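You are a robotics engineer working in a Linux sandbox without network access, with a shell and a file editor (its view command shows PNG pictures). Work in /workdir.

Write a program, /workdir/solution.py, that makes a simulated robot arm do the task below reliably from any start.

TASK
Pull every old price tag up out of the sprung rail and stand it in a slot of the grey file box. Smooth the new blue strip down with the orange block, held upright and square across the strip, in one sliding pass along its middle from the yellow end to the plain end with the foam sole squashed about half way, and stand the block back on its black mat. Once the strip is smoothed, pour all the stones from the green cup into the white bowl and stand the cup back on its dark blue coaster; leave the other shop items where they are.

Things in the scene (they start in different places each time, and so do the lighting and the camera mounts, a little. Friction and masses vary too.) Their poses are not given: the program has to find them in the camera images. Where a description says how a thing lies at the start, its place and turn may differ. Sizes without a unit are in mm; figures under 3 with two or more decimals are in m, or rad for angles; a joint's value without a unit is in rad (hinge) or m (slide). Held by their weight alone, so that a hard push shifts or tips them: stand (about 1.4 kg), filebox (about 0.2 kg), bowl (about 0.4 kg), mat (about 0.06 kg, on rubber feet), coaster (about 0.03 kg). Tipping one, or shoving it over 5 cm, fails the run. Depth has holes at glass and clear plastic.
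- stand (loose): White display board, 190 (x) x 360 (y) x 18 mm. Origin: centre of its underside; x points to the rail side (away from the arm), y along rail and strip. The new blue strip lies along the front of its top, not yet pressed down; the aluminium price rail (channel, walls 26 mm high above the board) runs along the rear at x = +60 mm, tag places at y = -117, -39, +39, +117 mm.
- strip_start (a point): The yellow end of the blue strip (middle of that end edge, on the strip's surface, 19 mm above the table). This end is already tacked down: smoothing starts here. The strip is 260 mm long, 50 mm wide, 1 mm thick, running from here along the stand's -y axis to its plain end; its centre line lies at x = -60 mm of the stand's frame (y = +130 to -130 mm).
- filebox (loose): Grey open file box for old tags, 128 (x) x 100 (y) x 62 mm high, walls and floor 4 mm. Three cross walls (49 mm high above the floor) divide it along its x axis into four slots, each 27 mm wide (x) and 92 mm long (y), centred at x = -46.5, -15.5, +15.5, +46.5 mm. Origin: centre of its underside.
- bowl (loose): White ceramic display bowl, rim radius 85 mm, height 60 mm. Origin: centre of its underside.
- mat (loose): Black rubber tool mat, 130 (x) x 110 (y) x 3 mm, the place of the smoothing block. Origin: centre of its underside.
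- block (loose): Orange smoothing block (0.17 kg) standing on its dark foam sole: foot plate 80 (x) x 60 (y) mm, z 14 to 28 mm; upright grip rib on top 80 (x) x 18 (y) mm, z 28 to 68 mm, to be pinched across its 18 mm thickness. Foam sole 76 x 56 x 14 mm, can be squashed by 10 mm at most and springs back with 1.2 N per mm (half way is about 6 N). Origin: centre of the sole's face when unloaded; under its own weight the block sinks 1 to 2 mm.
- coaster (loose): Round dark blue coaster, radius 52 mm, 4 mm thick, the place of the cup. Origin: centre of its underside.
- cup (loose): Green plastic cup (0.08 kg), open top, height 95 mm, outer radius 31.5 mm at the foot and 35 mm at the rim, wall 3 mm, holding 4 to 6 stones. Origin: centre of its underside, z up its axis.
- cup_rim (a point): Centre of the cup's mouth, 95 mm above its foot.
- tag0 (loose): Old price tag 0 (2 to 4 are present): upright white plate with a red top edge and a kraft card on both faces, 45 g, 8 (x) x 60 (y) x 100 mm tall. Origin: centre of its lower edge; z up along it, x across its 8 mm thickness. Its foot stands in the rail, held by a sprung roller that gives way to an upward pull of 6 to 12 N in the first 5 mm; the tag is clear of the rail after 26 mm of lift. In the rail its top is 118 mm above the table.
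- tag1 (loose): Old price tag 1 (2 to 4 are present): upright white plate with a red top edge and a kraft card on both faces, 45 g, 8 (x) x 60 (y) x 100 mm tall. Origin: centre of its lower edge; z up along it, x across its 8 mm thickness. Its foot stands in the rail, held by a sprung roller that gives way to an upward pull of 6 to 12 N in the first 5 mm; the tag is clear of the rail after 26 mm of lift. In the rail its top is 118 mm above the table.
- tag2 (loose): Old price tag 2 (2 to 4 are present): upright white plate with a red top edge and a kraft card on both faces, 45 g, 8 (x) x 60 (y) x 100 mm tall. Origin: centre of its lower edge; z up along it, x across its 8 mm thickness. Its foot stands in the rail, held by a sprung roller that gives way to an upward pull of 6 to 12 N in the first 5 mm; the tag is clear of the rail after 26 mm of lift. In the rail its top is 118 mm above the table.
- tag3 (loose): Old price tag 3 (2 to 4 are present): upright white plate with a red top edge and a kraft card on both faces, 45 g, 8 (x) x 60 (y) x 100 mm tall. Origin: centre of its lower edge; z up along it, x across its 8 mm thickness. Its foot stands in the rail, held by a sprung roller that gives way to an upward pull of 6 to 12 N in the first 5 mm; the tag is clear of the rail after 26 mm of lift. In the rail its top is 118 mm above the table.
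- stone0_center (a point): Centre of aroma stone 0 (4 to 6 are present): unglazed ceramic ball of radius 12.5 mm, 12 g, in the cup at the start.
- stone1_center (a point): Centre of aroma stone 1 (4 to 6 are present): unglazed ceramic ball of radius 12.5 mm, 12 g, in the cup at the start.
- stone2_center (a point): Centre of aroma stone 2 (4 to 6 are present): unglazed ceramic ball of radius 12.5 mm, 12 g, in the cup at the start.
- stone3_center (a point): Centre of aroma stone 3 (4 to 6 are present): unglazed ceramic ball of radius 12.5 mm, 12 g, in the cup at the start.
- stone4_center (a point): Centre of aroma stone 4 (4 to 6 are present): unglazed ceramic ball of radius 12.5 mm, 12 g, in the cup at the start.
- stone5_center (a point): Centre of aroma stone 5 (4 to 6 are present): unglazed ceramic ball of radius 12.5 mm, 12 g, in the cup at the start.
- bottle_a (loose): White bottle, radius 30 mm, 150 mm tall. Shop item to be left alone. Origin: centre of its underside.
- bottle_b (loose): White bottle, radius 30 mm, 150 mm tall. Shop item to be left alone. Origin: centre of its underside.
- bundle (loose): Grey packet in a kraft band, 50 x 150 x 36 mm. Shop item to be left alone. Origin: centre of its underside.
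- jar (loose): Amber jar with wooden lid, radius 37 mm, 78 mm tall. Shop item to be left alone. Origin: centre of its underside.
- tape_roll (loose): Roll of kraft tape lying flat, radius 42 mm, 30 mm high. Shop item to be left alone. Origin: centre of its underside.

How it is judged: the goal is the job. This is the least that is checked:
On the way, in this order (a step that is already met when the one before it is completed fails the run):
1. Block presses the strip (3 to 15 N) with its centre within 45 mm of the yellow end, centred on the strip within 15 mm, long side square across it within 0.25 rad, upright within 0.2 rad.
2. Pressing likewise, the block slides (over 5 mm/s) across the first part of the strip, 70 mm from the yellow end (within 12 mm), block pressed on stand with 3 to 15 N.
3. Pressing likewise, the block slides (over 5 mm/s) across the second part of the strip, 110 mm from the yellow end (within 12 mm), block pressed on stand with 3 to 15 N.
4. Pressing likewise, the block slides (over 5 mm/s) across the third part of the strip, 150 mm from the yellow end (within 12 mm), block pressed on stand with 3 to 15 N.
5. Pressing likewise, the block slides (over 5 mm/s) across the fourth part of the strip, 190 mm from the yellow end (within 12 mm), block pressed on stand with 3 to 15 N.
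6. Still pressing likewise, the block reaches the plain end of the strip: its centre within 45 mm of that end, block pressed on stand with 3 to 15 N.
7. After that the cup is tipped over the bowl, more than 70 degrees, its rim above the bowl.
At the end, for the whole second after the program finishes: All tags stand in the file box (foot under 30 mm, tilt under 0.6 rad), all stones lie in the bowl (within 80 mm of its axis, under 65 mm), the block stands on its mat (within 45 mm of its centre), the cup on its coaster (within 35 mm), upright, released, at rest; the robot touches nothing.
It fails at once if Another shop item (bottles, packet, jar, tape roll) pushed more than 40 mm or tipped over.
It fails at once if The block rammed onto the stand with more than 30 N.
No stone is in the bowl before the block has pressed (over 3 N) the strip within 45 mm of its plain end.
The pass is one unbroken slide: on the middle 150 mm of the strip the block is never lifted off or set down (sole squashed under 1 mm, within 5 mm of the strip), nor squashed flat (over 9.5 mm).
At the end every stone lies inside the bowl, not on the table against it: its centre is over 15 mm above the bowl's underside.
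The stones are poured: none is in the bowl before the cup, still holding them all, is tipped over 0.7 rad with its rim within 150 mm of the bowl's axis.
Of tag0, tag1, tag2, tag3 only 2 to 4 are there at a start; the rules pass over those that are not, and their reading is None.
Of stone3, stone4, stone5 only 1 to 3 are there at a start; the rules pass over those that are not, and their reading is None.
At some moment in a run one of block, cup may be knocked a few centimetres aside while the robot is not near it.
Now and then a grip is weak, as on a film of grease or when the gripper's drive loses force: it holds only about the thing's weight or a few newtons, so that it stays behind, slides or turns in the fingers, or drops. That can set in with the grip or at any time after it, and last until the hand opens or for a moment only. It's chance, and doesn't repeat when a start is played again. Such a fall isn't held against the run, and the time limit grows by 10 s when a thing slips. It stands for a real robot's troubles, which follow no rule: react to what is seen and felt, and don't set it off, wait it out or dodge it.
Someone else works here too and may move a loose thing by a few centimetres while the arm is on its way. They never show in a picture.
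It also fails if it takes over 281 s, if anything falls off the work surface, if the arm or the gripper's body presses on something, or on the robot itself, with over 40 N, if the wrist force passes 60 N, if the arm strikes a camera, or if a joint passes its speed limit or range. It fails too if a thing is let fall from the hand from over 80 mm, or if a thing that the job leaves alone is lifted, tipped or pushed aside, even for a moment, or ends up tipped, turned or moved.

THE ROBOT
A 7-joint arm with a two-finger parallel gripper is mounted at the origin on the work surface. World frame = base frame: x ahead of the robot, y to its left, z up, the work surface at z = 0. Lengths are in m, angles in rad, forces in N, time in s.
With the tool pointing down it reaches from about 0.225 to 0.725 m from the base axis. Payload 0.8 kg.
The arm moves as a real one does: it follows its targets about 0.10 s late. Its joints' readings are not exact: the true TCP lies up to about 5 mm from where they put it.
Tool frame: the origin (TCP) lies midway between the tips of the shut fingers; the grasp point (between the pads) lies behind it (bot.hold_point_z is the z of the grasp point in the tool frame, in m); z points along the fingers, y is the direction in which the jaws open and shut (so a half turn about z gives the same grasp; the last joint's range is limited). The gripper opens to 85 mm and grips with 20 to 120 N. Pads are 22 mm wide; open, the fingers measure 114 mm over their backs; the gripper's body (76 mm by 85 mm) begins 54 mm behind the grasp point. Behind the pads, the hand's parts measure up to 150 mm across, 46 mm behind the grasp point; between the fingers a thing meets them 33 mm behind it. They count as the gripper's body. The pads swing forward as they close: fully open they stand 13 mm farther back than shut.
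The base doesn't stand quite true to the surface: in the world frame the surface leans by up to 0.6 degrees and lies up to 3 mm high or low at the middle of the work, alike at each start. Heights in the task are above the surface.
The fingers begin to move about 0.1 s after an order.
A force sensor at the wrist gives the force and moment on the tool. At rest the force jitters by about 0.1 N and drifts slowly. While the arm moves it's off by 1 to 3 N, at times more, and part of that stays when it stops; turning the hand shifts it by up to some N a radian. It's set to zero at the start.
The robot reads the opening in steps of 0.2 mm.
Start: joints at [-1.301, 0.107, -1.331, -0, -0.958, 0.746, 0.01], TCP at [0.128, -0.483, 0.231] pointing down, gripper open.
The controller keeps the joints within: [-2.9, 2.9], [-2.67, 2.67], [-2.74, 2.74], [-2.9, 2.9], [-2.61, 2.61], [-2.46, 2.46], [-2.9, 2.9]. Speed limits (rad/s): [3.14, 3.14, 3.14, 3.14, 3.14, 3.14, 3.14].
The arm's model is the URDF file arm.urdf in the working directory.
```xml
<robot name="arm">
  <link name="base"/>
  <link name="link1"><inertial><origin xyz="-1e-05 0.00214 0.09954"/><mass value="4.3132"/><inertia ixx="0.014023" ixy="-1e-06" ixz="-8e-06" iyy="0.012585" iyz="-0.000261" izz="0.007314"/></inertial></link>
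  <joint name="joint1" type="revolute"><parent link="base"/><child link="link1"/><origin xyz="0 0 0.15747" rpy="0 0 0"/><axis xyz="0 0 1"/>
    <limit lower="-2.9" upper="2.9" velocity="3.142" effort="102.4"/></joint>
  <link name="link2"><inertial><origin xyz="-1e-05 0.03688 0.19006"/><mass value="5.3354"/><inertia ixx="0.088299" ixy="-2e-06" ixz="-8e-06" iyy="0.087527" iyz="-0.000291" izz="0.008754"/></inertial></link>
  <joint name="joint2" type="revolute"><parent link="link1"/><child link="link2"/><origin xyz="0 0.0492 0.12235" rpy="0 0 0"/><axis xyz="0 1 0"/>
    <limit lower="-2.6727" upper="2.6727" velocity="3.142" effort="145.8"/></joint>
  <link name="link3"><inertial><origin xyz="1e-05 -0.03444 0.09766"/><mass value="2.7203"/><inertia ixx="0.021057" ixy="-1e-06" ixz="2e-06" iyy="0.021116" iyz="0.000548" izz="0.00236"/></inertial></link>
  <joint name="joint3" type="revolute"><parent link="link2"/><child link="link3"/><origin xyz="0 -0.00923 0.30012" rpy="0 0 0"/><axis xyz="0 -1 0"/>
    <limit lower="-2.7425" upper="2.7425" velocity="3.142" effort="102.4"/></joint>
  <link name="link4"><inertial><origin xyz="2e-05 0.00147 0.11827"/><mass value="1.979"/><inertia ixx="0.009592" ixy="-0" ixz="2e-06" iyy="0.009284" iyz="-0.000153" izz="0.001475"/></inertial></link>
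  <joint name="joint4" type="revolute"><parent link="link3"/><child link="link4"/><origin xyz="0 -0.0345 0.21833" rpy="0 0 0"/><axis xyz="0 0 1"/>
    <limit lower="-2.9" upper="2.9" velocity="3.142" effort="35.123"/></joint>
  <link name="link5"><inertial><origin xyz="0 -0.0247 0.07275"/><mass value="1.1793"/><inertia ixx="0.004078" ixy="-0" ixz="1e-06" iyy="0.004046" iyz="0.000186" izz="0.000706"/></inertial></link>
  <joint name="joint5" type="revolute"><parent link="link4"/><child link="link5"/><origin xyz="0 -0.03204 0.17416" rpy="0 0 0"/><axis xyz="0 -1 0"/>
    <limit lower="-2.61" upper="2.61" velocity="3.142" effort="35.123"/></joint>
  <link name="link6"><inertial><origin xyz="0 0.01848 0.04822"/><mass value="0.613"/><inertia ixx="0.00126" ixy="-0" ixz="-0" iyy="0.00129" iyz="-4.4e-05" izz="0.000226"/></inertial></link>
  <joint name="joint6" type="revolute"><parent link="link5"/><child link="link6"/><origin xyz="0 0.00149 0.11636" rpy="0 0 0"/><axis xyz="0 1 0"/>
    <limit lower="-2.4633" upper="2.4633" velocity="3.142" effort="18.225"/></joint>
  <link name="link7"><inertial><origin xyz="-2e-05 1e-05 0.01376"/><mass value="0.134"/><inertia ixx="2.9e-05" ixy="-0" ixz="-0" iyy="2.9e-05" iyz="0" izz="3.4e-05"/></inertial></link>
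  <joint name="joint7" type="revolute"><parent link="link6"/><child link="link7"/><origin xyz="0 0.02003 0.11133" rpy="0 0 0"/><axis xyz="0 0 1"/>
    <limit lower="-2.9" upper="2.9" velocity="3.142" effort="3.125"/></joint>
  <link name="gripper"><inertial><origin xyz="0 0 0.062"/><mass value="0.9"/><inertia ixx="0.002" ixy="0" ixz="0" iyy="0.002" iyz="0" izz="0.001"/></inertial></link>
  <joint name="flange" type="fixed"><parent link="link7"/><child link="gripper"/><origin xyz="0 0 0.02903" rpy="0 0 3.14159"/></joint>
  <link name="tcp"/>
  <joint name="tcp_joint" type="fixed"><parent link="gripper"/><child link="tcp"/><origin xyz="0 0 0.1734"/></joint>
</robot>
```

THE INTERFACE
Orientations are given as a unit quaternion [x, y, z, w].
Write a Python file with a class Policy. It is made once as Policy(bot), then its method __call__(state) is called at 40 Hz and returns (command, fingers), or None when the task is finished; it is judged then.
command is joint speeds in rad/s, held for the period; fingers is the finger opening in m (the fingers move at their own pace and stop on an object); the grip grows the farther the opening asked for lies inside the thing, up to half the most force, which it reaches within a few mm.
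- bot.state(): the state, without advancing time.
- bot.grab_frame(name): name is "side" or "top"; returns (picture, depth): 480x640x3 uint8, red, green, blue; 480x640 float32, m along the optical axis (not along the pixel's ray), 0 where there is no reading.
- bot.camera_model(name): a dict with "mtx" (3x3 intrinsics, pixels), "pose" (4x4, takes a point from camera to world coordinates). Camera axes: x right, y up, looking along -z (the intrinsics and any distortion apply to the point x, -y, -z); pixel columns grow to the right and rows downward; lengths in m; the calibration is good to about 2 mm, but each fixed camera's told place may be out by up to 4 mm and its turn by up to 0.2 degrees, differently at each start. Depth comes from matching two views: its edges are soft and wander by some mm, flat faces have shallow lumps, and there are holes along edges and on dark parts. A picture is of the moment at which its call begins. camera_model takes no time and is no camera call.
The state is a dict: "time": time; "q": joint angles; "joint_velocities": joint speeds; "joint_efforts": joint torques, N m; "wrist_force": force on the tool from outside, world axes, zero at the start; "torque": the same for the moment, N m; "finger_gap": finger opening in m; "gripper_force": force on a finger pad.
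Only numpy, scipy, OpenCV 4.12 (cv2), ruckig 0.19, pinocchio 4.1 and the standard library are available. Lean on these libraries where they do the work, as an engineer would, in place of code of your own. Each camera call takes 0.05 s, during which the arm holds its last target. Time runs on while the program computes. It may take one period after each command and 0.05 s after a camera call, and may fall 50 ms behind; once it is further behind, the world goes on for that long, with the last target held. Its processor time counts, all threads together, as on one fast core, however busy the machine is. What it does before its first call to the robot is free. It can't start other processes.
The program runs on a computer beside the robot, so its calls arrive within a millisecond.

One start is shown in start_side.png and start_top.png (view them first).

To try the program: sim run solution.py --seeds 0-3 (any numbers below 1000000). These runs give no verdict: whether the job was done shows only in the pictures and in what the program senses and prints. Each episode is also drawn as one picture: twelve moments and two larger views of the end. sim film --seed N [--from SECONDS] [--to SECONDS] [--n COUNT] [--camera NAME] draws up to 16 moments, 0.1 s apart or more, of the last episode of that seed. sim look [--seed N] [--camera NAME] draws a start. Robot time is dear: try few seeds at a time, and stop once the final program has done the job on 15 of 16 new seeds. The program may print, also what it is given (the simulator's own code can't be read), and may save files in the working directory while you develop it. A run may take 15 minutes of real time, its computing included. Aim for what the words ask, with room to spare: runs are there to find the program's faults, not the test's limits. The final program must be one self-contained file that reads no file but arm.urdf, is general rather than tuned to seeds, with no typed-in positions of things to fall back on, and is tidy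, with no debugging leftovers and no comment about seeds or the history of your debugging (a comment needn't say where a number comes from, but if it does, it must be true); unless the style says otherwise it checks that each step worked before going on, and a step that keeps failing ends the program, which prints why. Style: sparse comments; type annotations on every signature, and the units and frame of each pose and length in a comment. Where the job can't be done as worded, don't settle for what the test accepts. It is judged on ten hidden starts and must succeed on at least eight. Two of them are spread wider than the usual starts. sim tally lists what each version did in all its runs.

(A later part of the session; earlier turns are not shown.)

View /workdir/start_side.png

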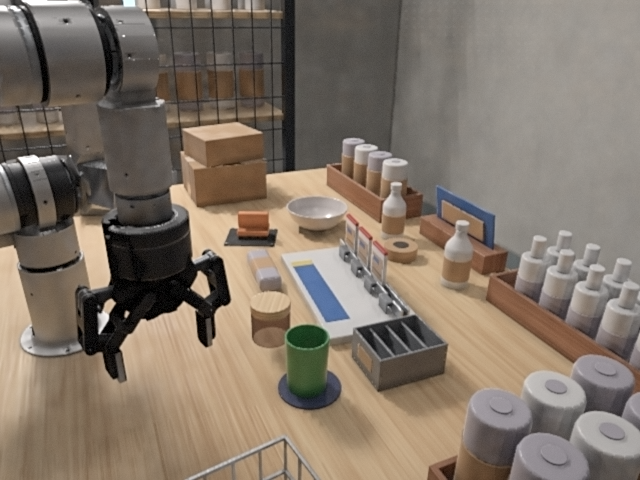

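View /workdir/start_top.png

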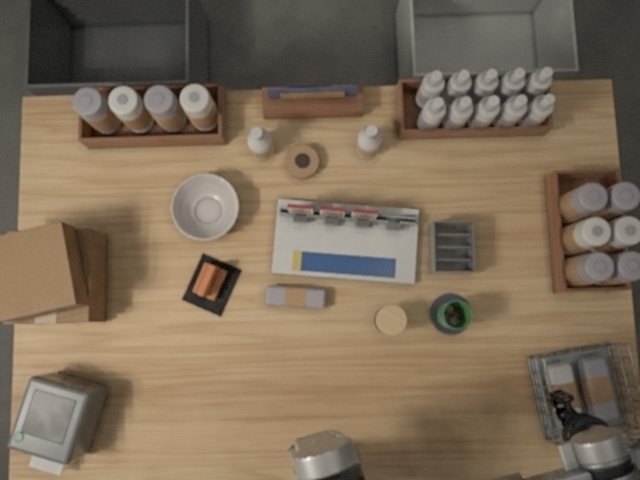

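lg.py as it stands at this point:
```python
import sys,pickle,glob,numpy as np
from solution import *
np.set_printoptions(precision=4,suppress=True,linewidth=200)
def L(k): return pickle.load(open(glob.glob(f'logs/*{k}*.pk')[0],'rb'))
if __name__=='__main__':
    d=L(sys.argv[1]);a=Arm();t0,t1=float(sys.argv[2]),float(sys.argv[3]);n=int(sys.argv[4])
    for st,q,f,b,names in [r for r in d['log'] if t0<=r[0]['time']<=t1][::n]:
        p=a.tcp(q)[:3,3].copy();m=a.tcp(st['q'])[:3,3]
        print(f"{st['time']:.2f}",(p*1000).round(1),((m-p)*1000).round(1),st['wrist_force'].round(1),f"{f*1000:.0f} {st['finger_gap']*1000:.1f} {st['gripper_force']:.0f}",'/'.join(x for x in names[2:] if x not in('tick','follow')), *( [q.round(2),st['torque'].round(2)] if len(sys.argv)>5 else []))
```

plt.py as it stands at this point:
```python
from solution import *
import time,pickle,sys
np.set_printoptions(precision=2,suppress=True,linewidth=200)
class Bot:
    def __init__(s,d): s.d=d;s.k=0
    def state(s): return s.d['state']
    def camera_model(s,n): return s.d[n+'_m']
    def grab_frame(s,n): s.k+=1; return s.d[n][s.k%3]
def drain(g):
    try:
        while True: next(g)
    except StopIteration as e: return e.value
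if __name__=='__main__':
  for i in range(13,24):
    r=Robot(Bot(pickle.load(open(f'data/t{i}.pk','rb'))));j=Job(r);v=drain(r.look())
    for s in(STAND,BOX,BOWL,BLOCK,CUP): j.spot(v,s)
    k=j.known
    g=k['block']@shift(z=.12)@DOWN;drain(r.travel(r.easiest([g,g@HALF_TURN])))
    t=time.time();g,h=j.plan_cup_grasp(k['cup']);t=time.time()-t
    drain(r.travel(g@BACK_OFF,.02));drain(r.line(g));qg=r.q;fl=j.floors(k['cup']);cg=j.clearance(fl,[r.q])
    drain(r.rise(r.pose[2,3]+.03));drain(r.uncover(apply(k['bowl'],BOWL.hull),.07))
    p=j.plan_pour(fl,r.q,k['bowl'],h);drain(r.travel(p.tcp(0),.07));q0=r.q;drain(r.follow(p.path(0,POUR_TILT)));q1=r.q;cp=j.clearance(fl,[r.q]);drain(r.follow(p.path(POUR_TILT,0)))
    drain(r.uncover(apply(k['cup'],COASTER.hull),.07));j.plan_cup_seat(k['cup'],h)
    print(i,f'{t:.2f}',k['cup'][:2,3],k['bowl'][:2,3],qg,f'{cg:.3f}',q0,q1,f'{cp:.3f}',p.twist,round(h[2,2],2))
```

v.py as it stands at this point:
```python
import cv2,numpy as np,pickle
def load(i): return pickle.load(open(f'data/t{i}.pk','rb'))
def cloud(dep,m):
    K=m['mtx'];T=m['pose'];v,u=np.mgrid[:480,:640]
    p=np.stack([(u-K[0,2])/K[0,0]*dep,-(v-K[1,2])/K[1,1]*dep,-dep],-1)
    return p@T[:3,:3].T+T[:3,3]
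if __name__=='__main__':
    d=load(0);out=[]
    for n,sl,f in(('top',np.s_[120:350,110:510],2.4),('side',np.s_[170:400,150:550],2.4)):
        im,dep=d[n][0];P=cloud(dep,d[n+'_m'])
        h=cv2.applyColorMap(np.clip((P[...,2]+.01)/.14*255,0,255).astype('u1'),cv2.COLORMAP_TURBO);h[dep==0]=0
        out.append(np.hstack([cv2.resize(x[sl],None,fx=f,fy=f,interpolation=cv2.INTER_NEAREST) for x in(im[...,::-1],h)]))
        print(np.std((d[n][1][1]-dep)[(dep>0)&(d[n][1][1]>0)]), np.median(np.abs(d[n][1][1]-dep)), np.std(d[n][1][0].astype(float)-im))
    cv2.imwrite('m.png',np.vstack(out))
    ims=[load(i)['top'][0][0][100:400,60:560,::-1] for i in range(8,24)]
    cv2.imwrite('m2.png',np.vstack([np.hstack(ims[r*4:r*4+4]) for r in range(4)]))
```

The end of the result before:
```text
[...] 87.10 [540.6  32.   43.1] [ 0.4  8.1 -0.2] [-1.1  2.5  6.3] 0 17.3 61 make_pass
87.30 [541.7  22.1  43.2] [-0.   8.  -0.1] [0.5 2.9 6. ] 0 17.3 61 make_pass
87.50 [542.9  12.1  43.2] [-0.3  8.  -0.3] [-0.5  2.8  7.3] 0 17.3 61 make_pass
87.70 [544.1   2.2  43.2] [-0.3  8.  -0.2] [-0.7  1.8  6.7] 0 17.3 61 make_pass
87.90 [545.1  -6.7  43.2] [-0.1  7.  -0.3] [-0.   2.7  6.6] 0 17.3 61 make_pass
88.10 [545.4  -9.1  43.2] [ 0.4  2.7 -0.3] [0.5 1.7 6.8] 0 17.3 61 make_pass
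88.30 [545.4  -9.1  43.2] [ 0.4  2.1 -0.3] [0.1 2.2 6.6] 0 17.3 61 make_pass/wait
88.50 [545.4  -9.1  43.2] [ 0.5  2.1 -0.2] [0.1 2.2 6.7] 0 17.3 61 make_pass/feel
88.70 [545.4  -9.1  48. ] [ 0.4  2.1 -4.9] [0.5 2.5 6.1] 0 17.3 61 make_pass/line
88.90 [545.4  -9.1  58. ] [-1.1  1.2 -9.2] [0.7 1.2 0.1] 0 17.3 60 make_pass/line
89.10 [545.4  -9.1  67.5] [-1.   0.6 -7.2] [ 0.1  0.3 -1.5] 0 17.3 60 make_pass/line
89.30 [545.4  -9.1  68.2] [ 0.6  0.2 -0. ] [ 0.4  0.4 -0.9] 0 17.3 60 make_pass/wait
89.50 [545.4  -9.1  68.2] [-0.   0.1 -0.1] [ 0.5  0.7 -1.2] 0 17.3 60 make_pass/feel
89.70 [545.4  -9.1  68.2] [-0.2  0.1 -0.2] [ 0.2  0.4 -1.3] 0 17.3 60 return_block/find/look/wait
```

```bash
cd /workdir; cat > fr.py <<'E'
from lg import *
def frames(k):
    return sum([pickle.load(open(f,'rb')) for f in sorted(glob.glob(f'logs/*{k}*.f*'))],[])
class Bot:
    def __init__(s,d,F): s.d=d;s.F=F;s.seek(0)
    def seek(s,t): s.it={n:[f for f in s.F if f[1]==n and f[0]>=t] for n in('top','side')}
    def state(s): return s.d['log'][0][0]
    def camera_model(s,n): return s.d[n+'_m']
    def grab_frame(s,n): f=s.it[n].pop(0);s.q=f[2];s.t=f[0];return f[3]
def setup(k):
    b=Bot(L(k),frames(k));return b,Robot(b)
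def crop(im,cam,p,h=60,f=4):
    u,v=cam.project(np.array([p],float))[0].astype(int)
    im=cv2.copyMakeBorder(im,h,h,h,h,0);return cv2.resize(im[v:v+2*h,u:u+2*h,::-1],None,fx=f,fy=f,interpolation=cv2.INTER_CUBIC)
E
python3 - <<'E'
from fr import *
b,r=setup('15076');print([(round(f[0],1),f[1][0]) for f in b.F if f[0]>95])
def g(t,n): return [f for f in b.F if f[0]>=t and f[1]==n][0][3][0]
o=[crop(g(60.7,'top'),r.top,[.52,-.4,.05]),crop(g(100,'top'),r.top,[.38,-.3,.05]),crop(g(116,'top'),r.top,[.53,.4,.05]),crop(g(116,'side'),r.side,[.53,.4,.1]),
crop(g(112,'top'),r.top,[.53,.4,.05]),crop(g(112,'side'),r.side,[.53,.4,.1]),crop(g(120,'top'),r.top,[.53,.4,.05]),crop(g(120,'side'),r.side,[.53,.4,.1])]
cv2.imwrite('m.png',np.vstack([np.hstack(o[:4]),np.hstack(o[4:])]))
E
```

View /workdir/m.png

```text
[(96.7, 't'), (96.8, 's'), (101.2, 't'), (101.2, 't'), (101.3, 's'), (101.5, 't'), (101.5, 't'), (101.6, 's'), (105.1, 't'), (105.2, 's'), (108.3, 't'), (108.3, 't'), (108.4, 's'), (112.8, 't'), (112.9, 's'), (118.0, 't'), (118.1, 't'), (118.2, 's'), (120.8, 't'), (120.8, 't'), (120.8, 's')]
```

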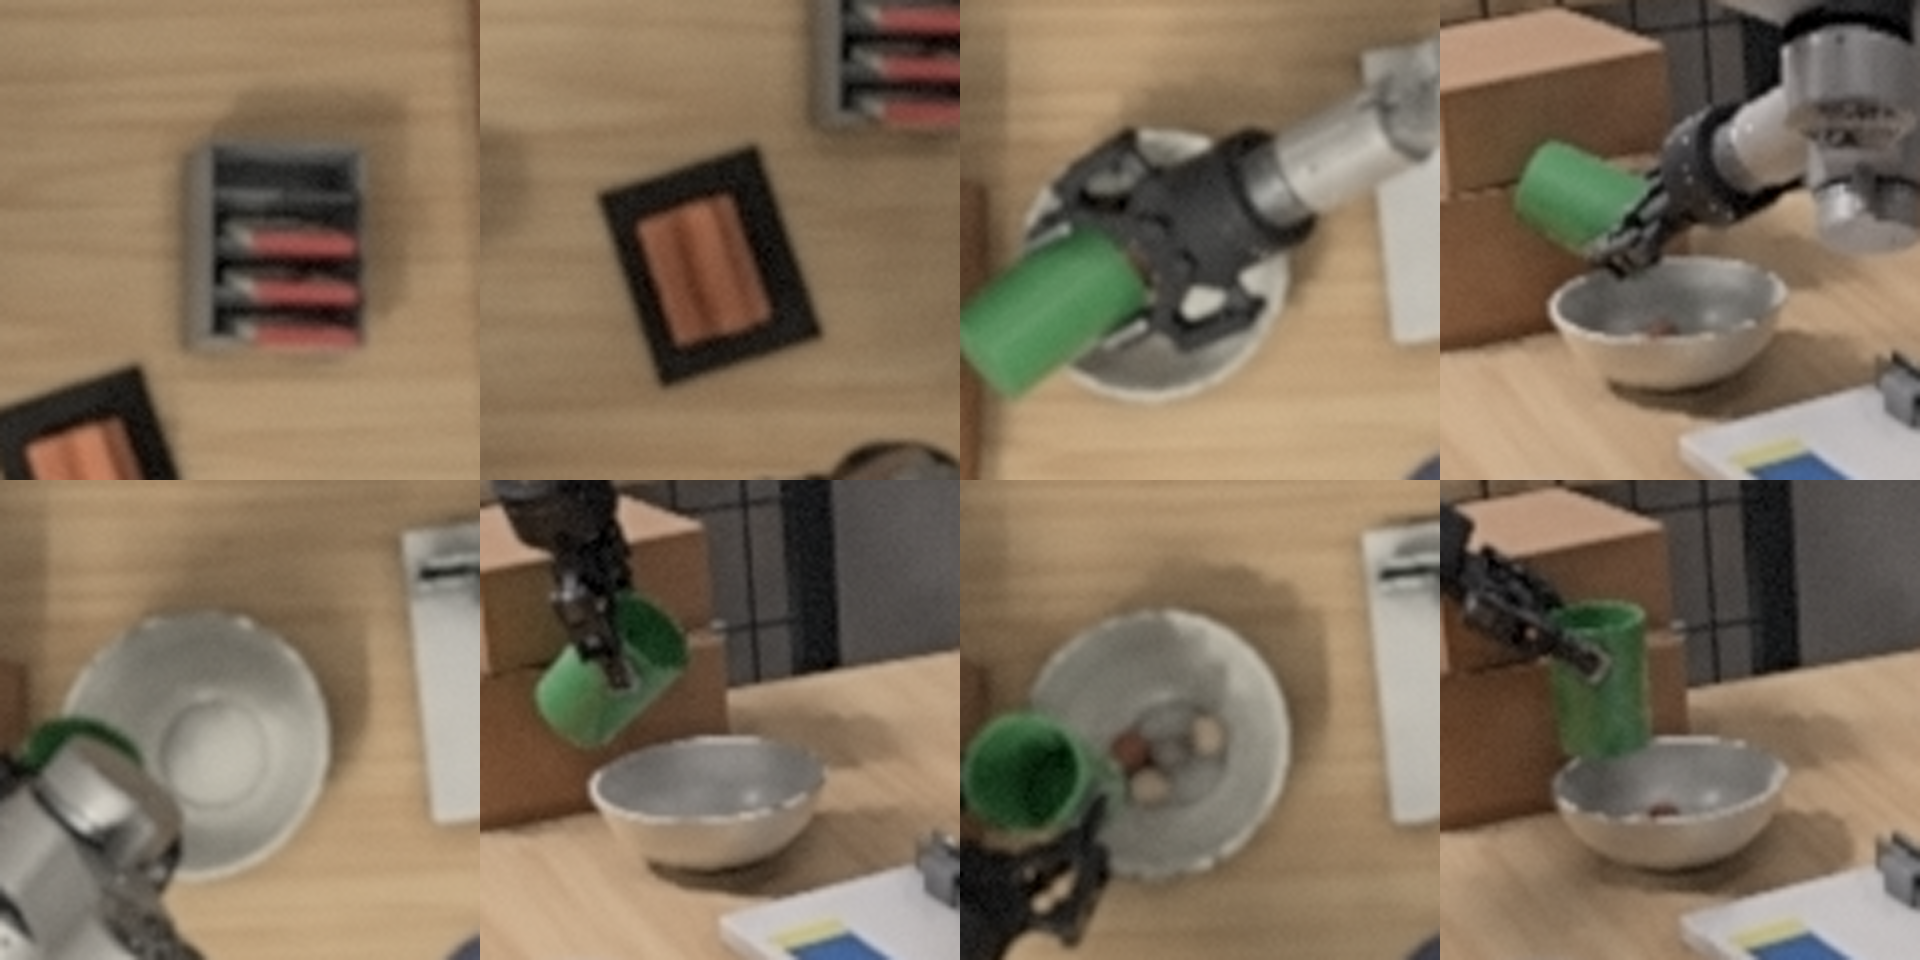

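```bash
cd /workdir; python3 - <<'E'
from fr import *
b,r=setup('15076');b.seek(101);v=r.top.look(2)
print(v._search(BLOCK,*v.masks(BLOCK)))
def st(v,c,lo,hi,rad=.07):
    m=(np.linalg.norm(v.points[...,:2]-c,axis=2)<rad)&v.between(lo,hi)&(v.red>.15)
    print(m.sum(),np.percentile(v.red[m],[10,50,90]),np.percentile(v.blue[m],[10,50,90]))
st(v,[.37,-.3],.02,.08);st(v,[.52,-.4],.08,.12)
own,h=v.masks(BLOCK);cv2.imwrite('m.png',cv2.resize(np.uint8(own*255+h*100)[200:400,380:580],None,fx=3,fy=3))
import plt,pickle
for i in range(24):
    r=Robot(plt.Bot(pickle.load(open(f'data/t{i}.pk','rb'))));v=r.top.look(2)
    p=v.locate(BLOCK);m=(np.linalg.norm(v.points[...,:2]-p[:2,3],axis=2)<.03)&v.between(.02,.08)
    t=v.between(.1,.13)&(v.red>.17)&v.in_reach&(abs(v.points[...,1])<.3)
    print(i,np.percentile(v.red[m],[10,50,90]),np.percentile(v.blue[m],[10,50,90]),'|',np.percentile(v.red[t],[10,50,90]),np.percentile(v.blue[t],[10,50,90]),np.percentile(v.height[m],90))
E
```

View /workdir/m.png

```text
(array([ 0.49, -0.44,  0.  ]), 0.8980833888053894)
726 [0.3648 0.4283 0.5083] [-0.3246 -0.2523 -0.1948]
236 [0.3608 0.4997 0.5768] [-0.0506 -0.0152  0.0017]
0 [0.36 0.39 0.44] [-0.31 -0.25 -0.22] | [0.22 0.34 0.42] [-0.02 -0.01 -0.  ] 0.069215685
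1 [0.36 0.4  0.5 ] [-0.37 -0.26 -0.23] | [0.22 0.32 0.38] [-0.04 -0.02 -0.01] 0.07000915
2 [0.41 0.44 0.51] [-0.34 -0.26 -0.23] | [0.22 0.34 0.43] [-0.04 -0.03 -0.02] 0.06893227
3 [0.4  0.44 0.5 ] [-0.33 -0.27 -0.23] | [0.24 0.33 0.4 ] [-0.03 -0.01 -0.  ] 0.068588965
4 [0.41 0.44 0.58] [-0.35 -0.22 -0.19] | [0.22 0.33 0.41] [-0.02 -0.    0.01] 0.07110192
5 [0.34 0.37 0.41] [-0.31 -0.27 -0.24] | [0.22 0.3  0.35] [-0.03 -0.02 -0.01] 0.0682508
6 [0.45 0.48 0.55] [-0.3  -0.25 -0.22] | [0.2  0.31 0.39] [-0.03 -0.01 -0.  ] 0.06972088
7 [0.39 0.42 0.47] [-0.33 -0.27 -0.23] | [0.26 0.36 0.42] [-0.01 -0.    0.01] 0.07157333
8 [0.39 0.42 0.53] [-0.37 -0.24 -0.21] | [0.24 0.36 0.43] [-0.02 -0.01  0.01] 0.06993406
9 [0.39 0.43 0.5 ] [-0.33 -0.26 -0.22] | [0.2  0.3  0.39] [-0.03 -0.02 -0.01] 0.0703272
10 [0.45 0.48 0.55] [-0.32 -0.27 -0.24] | [0.24 0.33 0.39] [-0.04 -0.02 -0.01] 0.06972891
11 [0.42 0.45 0.51] [-0.32 -0.26 -0.23] | [0.23 0.32 0.37] [-0.02 -0.02 -0.01] 0.07054597
12 [0.33 0.38 0.54] [-0.41 -0.22 -0.18] | [0.23 0.32 0.37] [-0.03 -0.02 -0.01] 0.06976234
13 [0.31 0.35 0.41] [-0.3  -0.23 -0.19] | [0.26 0.33 0.37] [-0.02 -0.02 -0.01] 0.07100448
14 [0.43 0.47 0.53] [-0.3  -0.25 -0.21] | [0.28 0.37 0.44] [-0.01  0.    0.01] 0.07026049
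15 [0.41 0.43 0.48] [-0.27 -0.24 -0.22] | [0.21 0.28 0.32] [-0.04 -0.02 -0.01] 0.06940816
16 [0.35 0.4  0.54] [-0.32 -0.18 -0.15] | [0.2  0.32 0.37] [-0.03 -0.02 -0.01] 0.07018091
17 [0.36 0.39 0.46] [-0.27 -0.2  -0.18] | [0.22 0.33 0.39] [-0.04 -0.03 -0.02] 0.07119707
18 [0.4  0.43 0.51] [-0.33 -0.26 -0.24] | [0.2  0.29 0.35] [-0.03 -0.02 -0.01] 0.070193015
19 [0.28 0.39 0.53] [-0.31 -0.19 -0.12] | [0.2  0.28 0.32] [-0.03 -0.02 -0.01] 0.06956045
20 [0.34 0.36 0.42] [-0.32 -0.26 -0.23] | [0.23 0.35 0.41] [-0.01 -0.    0.01] 0.070245415
21 [0.36 0.39 0.48] [-0.33 -0.24 -0.2 ] | [0.24 0.3  0.34] [-0.03 -0.02 -0.01] 0.0699611
22 [0.41 0.44 0.58] [-0.37 -0.24 -0.21] | [0.22 0.32 0.37] [-0.03 -0.01 -0.01] 0.06816039
23 [0.38 0.42 0.47] [-0.35 -0.28 -0.25] | [0.27 0.36 0.42] [-0.03 -0.01 -0.  ] 0.07000401
```

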